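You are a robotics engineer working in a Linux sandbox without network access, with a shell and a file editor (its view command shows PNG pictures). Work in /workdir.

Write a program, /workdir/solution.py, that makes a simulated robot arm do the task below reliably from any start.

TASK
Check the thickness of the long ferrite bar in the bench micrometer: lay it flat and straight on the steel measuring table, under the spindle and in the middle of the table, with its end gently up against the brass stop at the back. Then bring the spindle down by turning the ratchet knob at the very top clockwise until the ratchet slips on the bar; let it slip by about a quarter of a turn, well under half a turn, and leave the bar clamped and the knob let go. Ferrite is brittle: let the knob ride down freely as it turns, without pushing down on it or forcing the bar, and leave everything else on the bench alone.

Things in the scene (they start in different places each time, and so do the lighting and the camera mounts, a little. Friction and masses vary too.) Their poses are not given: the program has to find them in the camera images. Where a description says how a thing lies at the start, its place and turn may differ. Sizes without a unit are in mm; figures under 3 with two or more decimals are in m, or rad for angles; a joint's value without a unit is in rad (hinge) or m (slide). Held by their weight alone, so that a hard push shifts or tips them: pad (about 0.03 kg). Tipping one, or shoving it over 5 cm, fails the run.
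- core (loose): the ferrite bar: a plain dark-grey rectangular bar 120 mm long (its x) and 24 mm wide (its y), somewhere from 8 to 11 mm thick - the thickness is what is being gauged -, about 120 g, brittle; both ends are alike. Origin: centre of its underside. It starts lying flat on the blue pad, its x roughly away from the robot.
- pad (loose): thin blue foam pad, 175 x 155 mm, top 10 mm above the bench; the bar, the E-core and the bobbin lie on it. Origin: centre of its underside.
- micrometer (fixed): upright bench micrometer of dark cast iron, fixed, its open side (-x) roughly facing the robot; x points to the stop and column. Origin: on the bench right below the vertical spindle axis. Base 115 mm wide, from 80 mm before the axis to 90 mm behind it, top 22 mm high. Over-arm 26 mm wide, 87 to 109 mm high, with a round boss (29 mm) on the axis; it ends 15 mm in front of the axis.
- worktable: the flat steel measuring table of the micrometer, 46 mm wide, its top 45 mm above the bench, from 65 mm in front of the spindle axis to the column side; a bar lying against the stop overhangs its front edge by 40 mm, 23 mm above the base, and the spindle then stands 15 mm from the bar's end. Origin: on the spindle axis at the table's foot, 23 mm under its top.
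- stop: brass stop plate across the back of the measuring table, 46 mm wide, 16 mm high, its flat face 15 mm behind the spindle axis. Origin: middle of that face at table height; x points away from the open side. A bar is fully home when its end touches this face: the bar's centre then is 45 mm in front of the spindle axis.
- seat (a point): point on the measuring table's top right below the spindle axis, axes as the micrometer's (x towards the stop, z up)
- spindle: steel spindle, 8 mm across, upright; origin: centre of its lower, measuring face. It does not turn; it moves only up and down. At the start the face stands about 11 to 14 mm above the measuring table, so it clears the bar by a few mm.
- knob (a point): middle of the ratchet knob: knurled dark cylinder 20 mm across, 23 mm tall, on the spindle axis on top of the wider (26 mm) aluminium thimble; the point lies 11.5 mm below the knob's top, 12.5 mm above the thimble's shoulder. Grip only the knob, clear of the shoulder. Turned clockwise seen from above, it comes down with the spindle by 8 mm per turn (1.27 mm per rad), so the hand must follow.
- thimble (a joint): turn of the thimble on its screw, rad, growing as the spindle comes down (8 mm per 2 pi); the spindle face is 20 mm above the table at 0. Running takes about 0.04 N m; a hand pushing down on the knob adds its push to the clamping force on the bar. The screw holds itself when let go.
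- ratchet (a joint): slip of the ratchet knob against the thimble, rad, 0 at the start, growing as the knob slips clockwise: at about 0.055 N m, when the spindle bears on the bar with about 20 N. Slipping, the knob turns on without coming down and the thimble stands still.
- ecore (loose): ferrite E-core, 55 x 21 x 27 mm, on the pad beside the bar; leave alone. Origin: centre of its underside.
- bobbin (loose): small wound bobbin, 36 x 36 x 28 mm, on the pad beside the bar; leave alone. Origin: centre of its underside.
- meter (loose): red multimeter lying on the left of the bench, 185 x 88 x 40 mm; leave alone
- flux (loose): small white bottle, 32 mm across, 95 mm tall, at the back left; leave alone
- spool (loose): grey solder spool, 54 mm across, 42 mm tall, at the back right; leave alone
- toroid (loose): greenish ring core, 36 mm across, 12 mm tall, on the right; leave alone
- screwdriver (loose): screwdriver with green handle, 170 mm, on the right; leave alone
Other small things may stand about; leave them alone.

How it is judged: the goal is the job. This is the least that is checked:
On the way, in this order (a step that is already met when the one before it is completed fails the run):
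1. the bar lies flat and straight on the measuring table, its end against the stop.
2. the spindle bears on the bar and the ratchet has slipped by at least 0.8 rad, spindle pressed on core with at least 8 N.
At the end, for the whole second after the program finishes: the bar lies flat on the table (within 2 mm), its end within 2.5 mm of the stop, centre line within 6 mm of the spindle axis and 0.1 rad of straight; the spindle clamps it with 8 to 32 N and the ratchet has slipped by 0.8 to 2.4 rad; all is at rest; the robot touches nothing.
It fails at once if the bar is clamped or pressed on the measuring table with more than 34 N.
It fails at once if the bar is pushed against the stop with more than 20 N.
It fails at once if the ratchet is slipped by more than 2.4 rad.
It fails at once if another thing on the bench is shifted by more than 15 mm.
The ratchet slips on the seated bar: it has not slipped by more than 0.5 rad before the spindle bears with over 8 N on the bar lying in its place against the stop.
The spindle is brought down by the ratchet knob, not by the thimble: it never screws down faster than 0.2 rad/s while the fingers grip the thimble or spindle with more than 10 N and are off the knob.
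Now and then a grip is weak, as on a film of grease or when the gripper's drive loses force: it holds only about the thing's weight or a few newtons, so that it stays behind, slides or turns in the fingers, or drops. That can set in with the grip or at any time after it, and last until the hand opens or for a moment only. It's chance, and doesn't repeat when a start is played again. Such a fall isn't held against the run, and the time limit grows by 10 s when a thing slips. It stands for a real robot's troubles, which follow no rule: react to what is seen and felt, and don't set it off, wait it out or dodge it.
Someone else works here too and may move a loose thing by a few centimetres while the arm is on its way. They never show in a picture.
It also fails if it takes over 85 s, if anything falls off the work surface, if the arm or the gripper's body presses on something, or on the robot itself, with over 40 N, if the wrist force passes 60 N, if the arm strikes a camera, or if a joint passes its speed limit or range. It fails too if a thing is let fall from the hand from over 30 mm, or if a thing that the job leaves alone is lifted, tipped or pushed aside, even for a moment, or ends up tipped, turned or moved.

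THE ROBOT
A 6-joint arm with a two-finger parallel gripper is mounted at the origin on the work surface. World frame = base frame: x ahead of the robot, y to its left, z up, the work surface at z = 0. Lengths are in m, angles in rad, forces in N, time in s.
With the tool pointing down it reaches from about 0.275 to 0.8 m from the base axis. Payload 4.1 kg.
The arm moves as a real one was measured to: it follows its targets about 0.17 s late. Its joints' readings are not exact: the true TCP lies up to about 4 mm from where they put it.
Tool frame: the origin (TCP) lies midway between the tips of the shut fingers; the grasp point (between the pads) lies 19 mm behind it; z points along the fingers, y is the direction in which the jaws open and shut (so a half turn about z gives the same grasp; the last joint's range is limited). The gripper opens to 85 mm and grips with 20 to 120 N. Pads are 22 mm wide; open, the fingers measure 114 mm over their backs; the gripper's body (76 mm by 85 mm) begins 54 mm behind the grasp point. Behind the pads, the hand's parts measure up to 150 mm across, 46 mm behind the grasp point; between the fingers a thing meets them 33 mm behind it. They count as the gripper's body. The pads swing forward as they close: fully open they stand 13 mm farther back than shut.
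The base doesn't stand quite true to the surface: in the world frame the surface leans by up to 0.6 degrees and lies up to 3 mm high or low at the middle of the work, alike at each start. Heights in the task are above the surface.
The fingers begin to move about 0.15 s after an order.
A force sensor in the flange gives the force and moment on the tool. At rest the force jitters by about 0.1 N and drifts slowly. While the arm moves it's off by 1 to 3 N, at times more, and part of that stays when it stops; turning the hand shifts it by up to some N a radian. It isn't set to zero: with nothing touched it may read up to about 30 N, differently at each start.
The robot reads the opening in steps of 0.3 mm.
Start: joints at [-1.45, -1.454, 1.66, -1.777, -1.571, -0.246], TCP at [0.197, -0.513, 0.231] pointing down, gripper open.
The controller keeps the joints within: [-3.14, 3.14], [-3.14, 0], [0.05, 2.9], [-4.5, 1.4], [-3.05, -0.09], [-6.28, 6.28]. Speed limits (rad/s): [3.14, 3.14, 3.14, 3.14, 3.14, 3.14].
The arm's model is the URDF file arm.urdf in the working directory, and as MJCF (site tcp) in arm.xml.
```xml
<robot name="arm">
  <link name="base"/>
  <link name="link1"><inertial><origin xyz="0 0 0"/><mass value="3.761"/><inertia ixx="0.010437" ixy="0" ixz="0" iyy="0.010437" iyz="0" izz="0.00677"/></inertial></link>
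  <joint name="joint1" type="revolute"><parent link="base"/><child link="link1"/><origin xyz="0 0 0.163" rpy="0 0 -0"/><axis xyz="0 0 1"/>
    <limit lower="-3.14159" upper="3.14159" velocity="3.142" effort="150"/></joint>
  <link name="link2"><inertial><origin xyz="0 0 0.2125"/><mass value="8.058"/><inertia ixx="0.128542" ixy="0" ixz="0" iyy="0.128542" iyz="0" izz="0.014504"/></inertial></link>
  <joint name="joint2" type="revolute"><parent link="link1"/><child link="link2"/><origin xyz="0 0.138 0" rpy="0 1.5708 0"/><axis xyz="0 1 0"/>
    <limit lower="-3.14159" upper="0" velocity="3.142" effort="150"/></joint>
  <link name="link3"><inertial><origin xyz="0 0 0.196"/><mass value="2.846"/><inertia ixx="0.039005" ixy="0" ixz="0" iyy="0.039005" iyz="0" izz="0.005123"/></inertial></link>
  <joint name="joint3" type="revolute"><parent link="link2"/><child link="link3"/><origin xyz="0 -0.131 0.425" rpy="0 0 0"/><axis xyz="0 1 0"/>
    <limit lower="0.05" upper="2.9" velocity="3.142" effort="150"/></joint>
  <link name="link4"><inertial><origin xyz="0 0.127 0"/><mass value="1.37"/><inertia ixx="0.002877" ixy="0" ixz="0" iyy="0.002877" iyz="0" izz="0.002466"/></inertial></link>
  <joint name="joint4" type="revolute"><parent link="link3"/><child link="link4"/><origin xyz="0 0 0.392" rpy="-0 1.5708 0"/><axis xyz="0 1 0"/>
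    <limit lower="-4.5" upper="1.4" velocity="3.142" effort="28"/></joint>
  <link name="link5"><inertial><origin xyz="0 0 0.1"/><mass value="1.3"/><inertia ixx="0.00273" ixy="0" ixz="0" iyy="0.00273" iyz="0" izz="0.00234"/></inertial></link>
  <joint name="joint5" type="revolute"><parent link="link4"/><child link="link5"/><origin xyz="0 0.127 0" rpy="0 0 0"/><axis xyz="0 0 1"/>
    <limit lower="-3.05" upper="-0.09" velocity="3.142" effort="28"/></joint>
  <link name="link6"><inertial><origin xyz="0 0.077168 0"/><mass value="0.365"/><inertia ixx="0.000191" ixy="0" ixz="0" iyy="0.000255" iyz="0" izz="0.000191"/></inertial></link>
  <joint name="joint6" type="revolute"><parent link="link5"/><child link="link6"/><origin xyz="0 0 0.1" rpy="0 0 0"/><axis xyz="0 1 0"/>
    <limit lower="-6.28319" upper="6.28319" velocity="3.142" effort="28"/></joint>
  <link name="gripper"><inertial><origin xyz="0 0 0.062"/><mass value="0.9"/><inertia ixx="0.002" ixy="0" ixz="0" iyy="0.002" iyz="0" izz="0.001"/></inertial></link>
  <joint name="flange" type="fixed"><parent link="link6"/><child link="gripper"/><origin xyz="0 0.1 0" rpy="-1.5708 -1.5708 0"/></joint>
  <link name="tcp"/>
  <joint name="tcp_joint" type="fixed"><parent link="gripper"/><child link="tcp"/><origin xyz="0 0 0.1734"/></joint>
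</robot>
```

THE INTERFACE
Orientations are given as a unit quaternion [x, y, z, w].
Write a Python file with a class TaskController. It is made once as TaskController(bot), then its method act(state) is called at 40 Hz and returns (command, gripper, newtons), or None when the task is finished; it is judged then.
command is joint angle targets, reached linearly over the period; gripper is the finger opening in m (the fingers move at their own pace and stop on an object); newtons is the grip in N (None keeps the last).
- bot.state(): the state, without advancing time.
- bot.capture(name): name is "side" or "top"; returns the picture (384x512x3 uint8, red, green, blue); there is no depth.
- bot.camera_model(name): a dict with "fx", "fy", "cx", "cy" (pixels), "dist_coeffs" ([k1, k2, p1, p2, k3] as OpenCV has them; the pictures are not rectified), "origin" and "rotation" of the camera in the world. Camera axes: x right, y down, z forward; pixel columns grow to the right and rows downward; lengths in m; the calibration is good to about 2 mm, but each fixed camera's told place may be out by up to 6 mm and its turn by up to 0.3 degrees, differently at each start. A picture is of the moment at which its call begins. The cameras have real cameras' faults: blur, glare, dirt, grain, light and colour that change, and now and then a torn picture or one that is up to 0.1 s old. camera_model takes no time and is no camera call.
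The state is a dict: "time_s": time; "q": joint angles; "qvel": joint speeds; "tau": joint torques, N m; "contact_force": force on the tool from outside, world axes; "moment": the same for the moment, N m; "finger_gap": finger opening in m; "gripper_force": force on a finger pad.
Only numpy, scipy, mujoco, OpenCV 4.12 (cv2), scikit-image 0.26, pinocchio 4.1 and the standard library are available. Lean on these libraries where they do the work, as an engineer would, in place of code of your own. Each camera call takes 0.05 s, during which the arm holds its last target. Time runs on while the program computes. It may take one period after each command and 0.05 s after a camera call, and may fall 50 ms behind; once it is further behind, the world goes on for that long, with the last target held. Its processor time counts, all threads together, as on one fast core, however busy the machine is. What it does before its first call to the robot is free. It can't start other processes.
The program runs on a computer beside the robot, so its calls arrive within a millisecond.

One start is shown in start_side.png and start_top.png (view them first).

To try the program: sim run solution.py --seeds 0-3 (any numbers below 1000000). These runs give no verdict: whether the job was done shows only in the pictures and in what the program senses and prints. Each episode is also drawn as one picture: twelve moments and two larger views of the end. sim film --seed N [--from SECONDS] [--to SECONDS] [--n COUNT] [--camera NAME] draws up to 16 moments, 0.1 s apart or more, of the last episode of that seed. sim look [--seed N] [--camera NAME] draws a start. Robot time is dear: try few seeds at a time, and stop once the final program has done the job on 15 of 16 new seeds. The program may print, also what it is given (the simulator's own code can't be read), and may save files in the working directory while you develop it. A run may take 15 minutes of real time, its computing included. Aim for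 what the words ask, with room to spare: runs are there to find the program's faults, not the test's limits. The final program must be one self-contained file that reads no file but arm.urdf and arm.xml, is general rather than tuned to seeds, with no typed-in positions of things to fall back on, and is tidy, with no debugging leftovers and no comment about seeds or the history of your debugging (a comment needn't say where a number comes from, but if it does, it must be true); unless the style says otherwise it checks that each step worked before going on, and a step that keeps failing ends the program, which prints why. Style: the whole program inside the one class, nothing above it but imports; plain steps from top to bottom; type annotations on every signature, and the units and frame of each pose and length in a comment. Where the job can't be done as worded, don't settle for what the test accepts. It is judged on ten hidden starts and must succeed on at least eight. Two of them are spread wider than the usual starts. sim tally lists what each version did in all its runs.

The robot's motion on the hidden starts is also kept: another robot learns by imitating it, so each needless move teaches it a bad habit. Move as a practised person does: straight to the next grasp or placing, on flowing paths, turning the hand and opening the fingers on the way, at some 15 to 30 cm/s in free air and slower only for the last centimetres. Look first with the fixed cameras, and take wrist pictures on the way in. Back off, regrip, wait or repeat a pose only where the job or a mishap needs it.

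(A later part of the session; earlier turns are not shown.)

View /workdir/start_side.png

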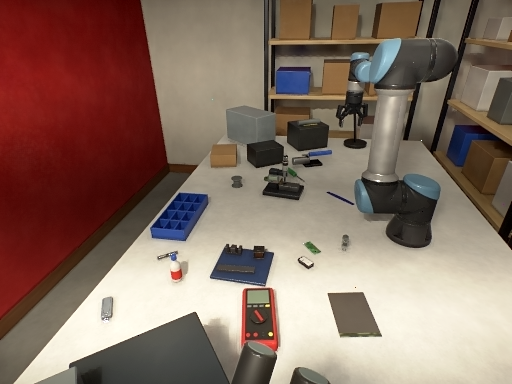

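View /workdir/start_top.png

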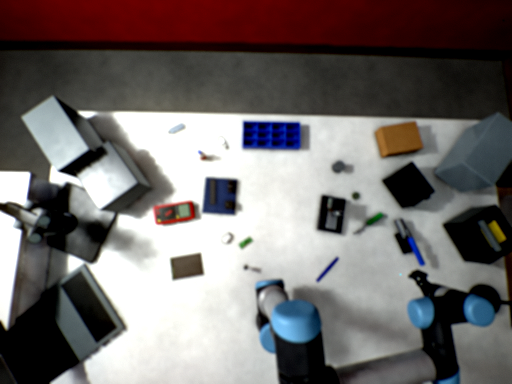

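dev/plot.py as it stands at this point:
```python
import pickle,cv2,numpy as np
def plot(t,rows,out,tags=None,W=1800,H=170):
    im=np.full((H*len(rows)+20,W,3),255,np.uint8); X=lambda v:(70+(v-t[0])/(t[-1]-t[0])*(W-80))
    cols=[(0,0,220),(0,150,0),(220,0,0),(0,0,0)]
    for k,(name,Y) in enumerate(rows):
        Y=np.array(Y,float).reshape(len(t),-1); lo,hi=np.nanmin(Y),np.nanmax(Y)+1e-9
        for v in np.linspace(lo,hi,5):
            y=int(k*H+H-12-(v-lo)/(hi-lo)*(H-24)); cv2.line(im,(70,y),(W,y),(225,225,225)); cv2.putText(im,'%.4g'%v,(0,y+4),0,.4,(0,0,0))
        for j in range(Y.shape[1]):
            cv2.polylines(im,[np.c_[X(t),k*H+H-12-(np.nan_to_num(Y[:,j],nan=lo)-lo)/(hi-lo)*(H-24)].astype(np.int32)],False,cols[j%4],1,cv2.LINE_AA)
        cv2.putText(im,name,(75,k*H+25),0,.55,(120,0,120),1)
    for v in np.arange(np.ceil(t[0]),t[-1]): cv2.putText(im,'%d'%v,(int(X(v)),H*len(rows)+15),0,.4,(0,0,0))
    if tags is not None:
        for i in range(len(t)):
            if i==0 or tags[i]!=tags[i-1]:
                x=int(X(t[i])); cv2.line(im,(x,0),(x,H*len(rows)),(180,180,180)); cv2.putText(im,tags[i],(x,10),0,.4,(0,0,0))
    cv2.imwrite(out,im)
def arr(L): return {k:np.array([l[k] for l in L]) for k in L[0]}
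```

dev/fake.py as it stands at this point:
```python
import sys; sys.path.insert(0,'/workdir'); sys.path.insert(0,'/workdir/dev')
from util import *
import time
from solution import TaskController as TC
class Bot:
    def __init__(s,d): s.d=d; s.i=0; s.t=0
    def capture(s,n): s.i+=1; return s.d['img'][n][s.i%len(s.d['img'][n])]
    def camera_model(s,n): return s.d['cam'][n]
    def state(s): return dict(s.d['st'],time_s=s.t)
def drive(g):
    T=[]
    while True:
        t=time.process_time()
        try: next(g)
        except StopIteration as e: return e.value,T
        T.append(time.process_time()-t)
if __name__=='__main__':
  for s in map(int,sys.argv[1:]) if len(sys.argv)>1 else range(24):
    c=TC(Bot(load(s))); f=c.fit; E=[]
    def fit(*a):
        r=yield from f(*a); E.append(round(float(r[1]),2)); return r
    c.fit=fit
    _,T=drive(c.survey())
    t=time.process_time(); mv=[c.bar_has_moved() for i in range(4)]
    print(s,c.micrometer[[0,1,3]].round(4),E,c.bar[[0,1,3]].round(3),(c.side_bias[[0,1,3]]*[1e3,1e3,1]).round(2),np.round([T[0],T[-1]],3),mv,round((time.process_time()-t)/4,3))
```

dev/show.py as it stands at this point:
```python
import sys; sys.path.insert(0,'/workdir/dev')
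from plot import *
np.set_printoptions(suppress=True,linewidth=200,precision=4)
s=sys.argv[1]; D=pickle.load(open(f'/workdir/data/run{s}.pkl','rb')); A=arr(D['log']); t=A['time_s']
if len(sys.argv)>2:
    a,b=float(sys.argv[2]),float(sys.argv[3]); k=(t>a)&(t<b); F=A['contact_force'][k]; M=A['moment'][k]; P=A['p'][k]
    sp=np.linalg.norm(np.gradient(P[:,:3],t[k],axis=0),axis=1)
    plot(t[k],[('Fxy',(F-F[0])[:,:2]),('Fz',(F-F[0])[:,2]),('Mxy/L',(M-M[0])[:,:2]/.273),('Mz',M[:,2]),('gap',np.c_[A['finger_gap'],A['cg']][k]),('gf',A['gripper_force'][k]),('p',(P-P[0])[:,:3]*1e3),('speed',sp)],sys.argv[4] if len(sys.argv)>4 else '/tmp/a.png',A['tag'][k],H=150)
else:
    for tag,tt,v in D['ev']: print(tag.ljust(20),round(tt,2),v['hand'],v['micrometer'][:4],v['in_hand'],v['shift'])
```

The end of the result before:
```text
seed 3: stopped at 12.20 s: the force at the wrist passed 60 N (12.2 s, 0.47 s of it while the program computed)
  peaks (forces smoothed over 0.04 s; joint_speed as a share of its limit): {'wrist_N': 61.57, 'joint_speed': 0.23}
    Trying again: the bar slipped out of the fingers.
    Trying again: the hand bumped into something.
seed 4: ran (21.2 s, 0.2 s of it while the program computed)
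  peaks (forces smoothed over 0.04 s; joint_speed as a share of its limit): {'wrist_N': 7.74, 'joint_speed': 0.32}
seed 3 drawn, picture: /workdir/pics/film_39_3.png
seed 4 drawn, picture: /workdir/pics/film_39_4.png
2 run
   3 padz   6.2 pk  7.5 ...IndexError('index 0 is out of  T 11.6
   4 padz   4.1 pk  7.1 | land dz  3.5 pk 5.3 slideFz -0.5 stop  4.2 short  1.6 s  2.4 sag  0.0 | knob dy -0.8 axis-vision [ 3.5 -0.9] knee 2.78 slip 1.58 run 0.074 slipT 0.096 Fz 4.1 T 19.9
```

```bash
cd /workdir; python dev/show.py 3; sim film --seed 3 --from 6 --to 12.2 --n 12 --camera side; python - <<'E'
import sys; sys.path.insert(0,'dev')
from plot import *
A=arr(pickle.load(open('data/run4.pkl','rb'))['log']); t=A['time_s']; k=t>11
plot(t[k],[('tau6',A['tau'][k,5].clip(-.05,.17)),('Mz',A['moment'][k,2]),('Mxy',A['moment'][k,:2]),('Fz',A['contact_force'][k,2]),('qd6',A['qvel'][k,5])],'/tmp/a.png',A['tag'][k])
E
ls -t pics | head -3
```

View /tmp/a.png

View /workdir/pics/film_39_3.png

```text
measure_micrometer   0.0 [ 0.1973 -0.5134  0.2313 -1.204  -0.    ] [0. 0. 0. 0.] [0. 0. 0.] [0. 0. 0.]
pick_bar             0.83 [ 0.1973 -0.5134  0.2313 -1.2041 -0.    ] [ 0.4725 -0.1297  0.      0.0648] [0. 0. 0.] [0. 0. 0.]
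close_on_bar         5.53 [ 0.6568  0.1457  0.0062 -0.57    0.2   ] [ 0.4725 -0.1297  0.      0.0648] [ 0.005   0.     -0.0022] [0. 0. 0.]
lay_bar              5.86 [ 0.657   0.1457  0.0091 -0.57    0.2006] [ 0.4725 -0.1297 -0.0031  0.0648] [ 0.005   0.     -0.0022] [0. 0. 0.]
let_go               6.46 [ 0.6298  0.1359  0.0606 -0.5201  0.2003] [ 0.4725 -0.1297 -0.0031  0.0648] [ 0.005   0.     -0.0022] [0. 0. 0.]
find_bar_below_hand  6.76 [ 0.6281  0.1352  0.0611 -0.5169  0.2004] [ 0.4725 -0.1297 -0.0031  0.0648] [ 0.005   0.     -0.0022] [0. 0. 0.]
recover              7.23 [ 0.63    0.1359  0.0841 -0.5202  0.2004] [ 0.4725 -0.1297 -0.0031  0.0648] [ 0.005   0.     -0.0022] [0. 0. 0.]
pick_bar             9.46 [ 0.6076 -0.1583  0.2249 -1.0084  0.2   ] [ 0.4725 -0.1297 -0.0031  0.0648] [ 0.005   0.     -0.0022] [0. 0. 0.]
picture: /workdir/pics/part_1_3.png
part_1_3.png
film_39_4.png
film_39_3.png
```

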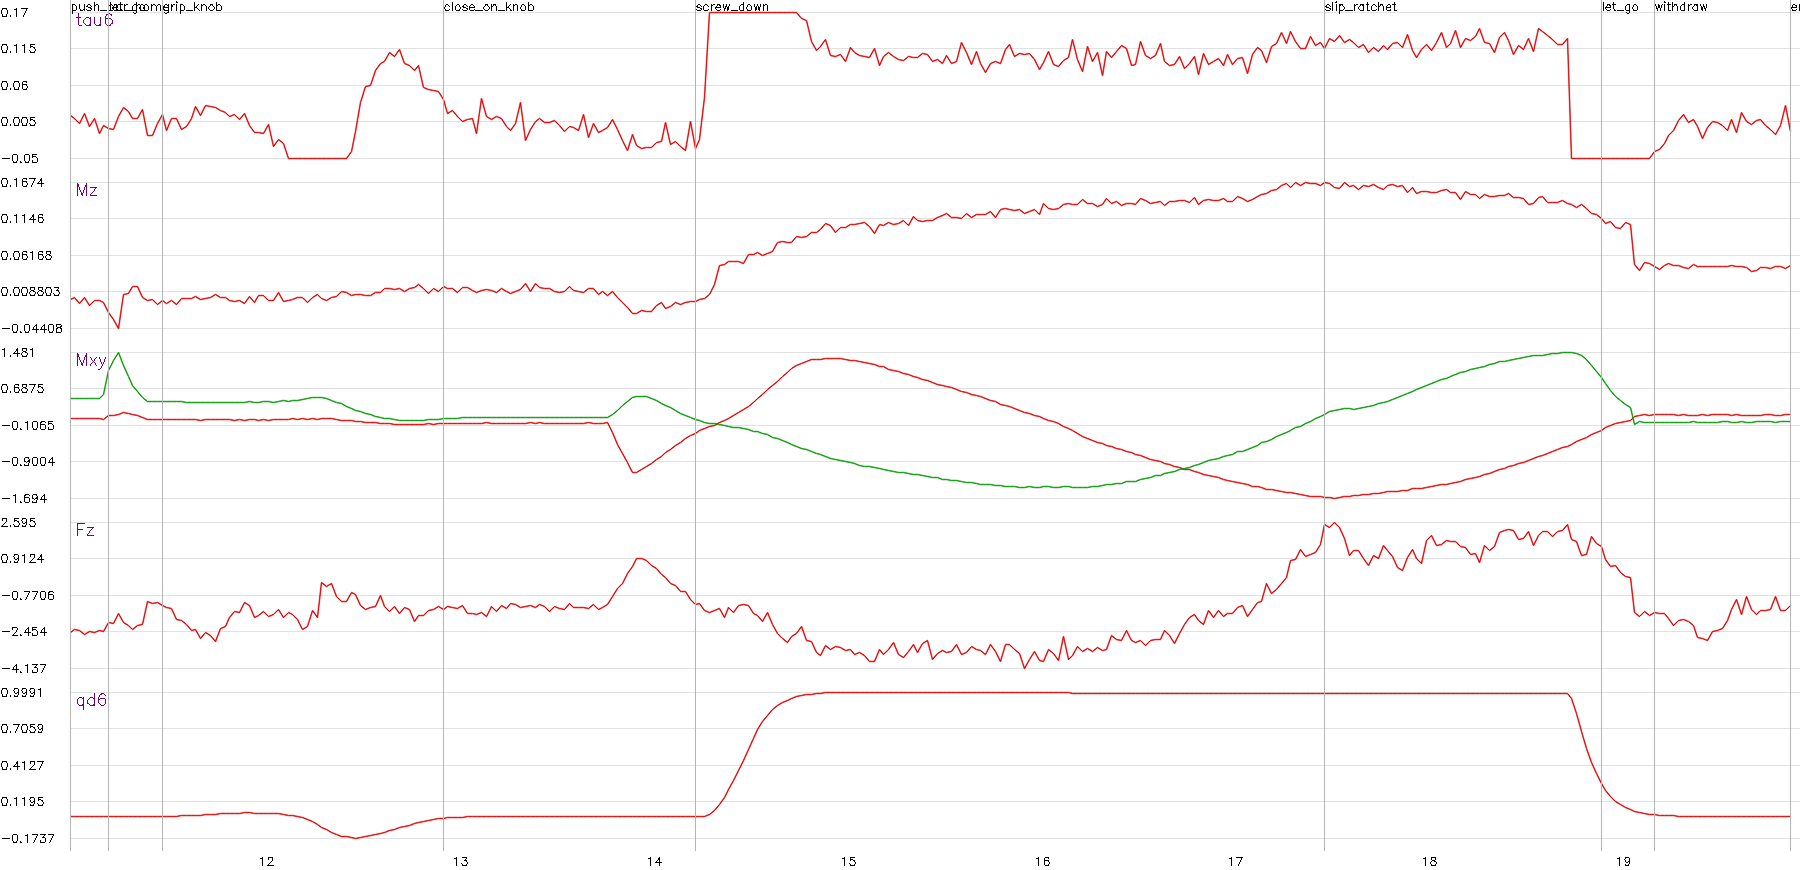

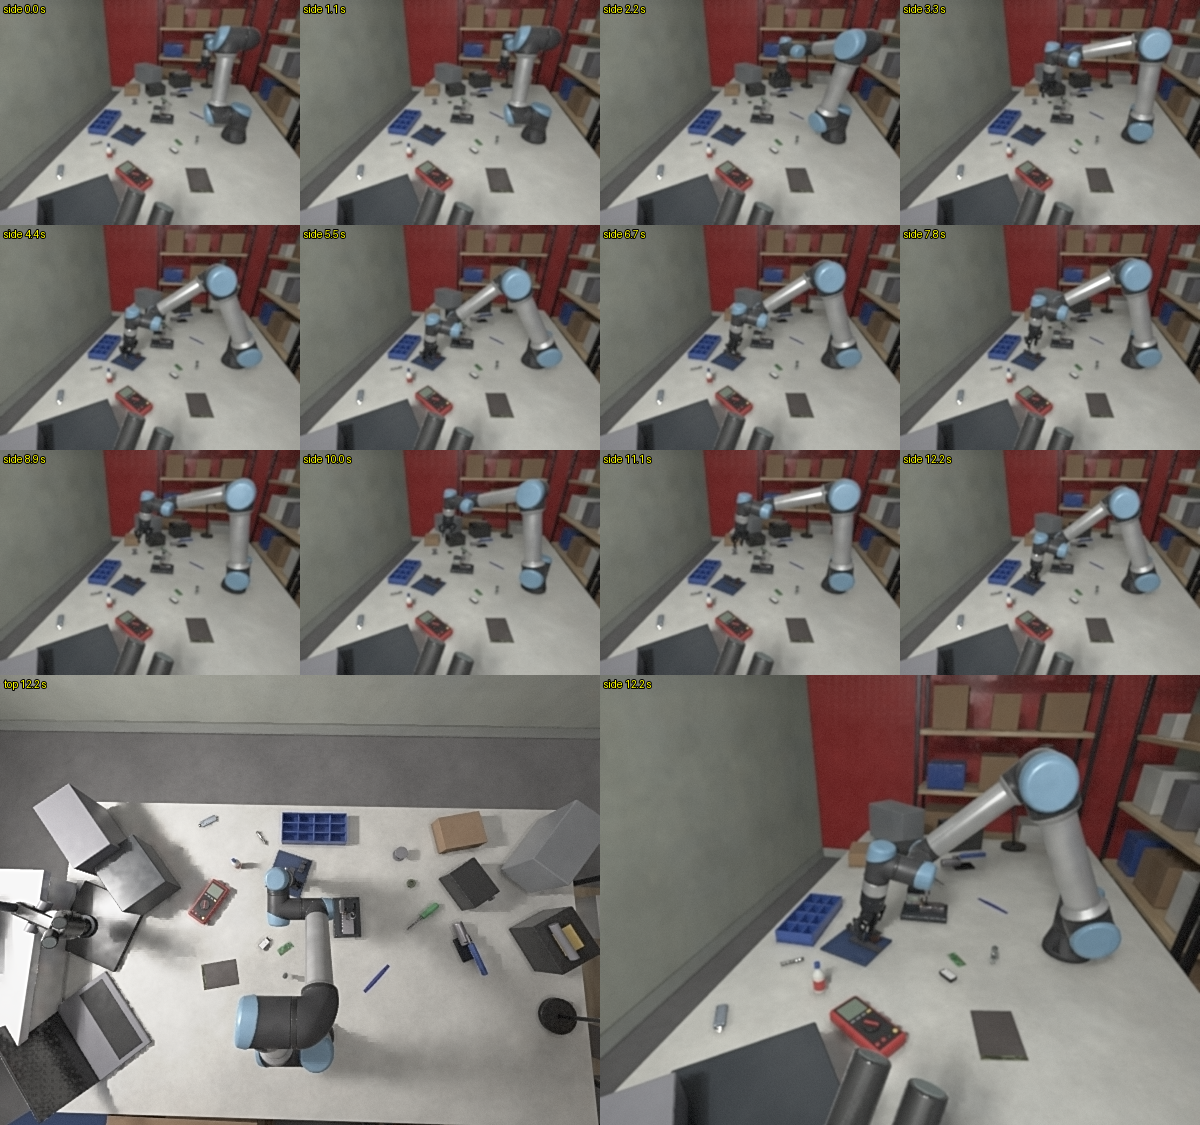

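```bash
cd /workdir; cat > dev/look.py <<'E'
from fake import *
np.set_printoptions(suppress=True,linewidth=200,precision=4)
s=sys.argv[1]; D=pickle.load(open(f'/workdir/data/run{s}.pkl','rb')); P=D['pics']
c=TC(Bot(dict(cam=D['cam'],st=P[0][1],img={})))
G=[]
for n,st,im in P:
    if G and G[-1][0]==n and st['time_s']-G[-1][2]<.06: G[-1][1].append(im); G[-1][2]=st['time_s']
    else: G.append([n,[im],st['time_s']])
T=[]
for n,ims,t in G:
    ev=[e for e in D['ev'] if e[1]>t]; bar=(ev[0] if ev else D['ev'][-1])[2]['bar']
    print(n,len(ims),round(t,2),bar)
    im=np.mean(ims,0); lo=c.project(n,bar[None,:3])[0].astype(int)-[40,40]; Z=6
    cr=im[lo[1]:lo[1]+70,lo[0]:lo[0]+80,::-1]; cr=cv2.resize((255*(cr/255)**.6).astype(np.uint8),None,fx=Z,fy=Z,interpolation=cv2.INTER_CUBIC)
    q=c.project(n,np.array([c.at(bar,x,y,.005)[:3] for x,y in((-.06,-.012),(.06,-.012),(.06,.012),(-.06,.012))]))
    cv2.polylines(cr,[np.int32(((q-lo+.5)*Z-.5)*16)],True,(0,0,255),1,cv2.LINE_AA,4); cv2.putText(cr,'%s %.1f'%(n,t),(5,20),0,.7,(0,0,255),2); T.append(cr)
T+=[T[0]*0]*(-len(T)%4); cv2.imwrite(sys.argv[2] if len(sys.argv)>2 else '/tmp/a.png',np.vstack([np.hstack(T[i:i+4]) for i in range(0,len(T),4)]))
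E
python dev/look.py 3; python dev/show.py 3 5.3 7.3 /tmp/b.png
```

View /tmp/a.png

View /tmp/b.png

```text
side 4 0.15 [ 0.661  0.143  0.01  -0.57   0.   ]
top 4 0.35 [ 0.661  0.143  0.01  -0.57   0.   ]
side 1 4.11 [ 0.661  0.143  0.01  -0.57   0.   ]
side 5 7.43 [ 0.6308  0.1185  0.01   -0.4192  0.    ]
side 4 9.61 [ 0.6308  0.1185  0.01   -0.4192  0.    ]
top 4 9.81 [ 0.6308  0.1185  0.01   -0.4192  0.    ]
```

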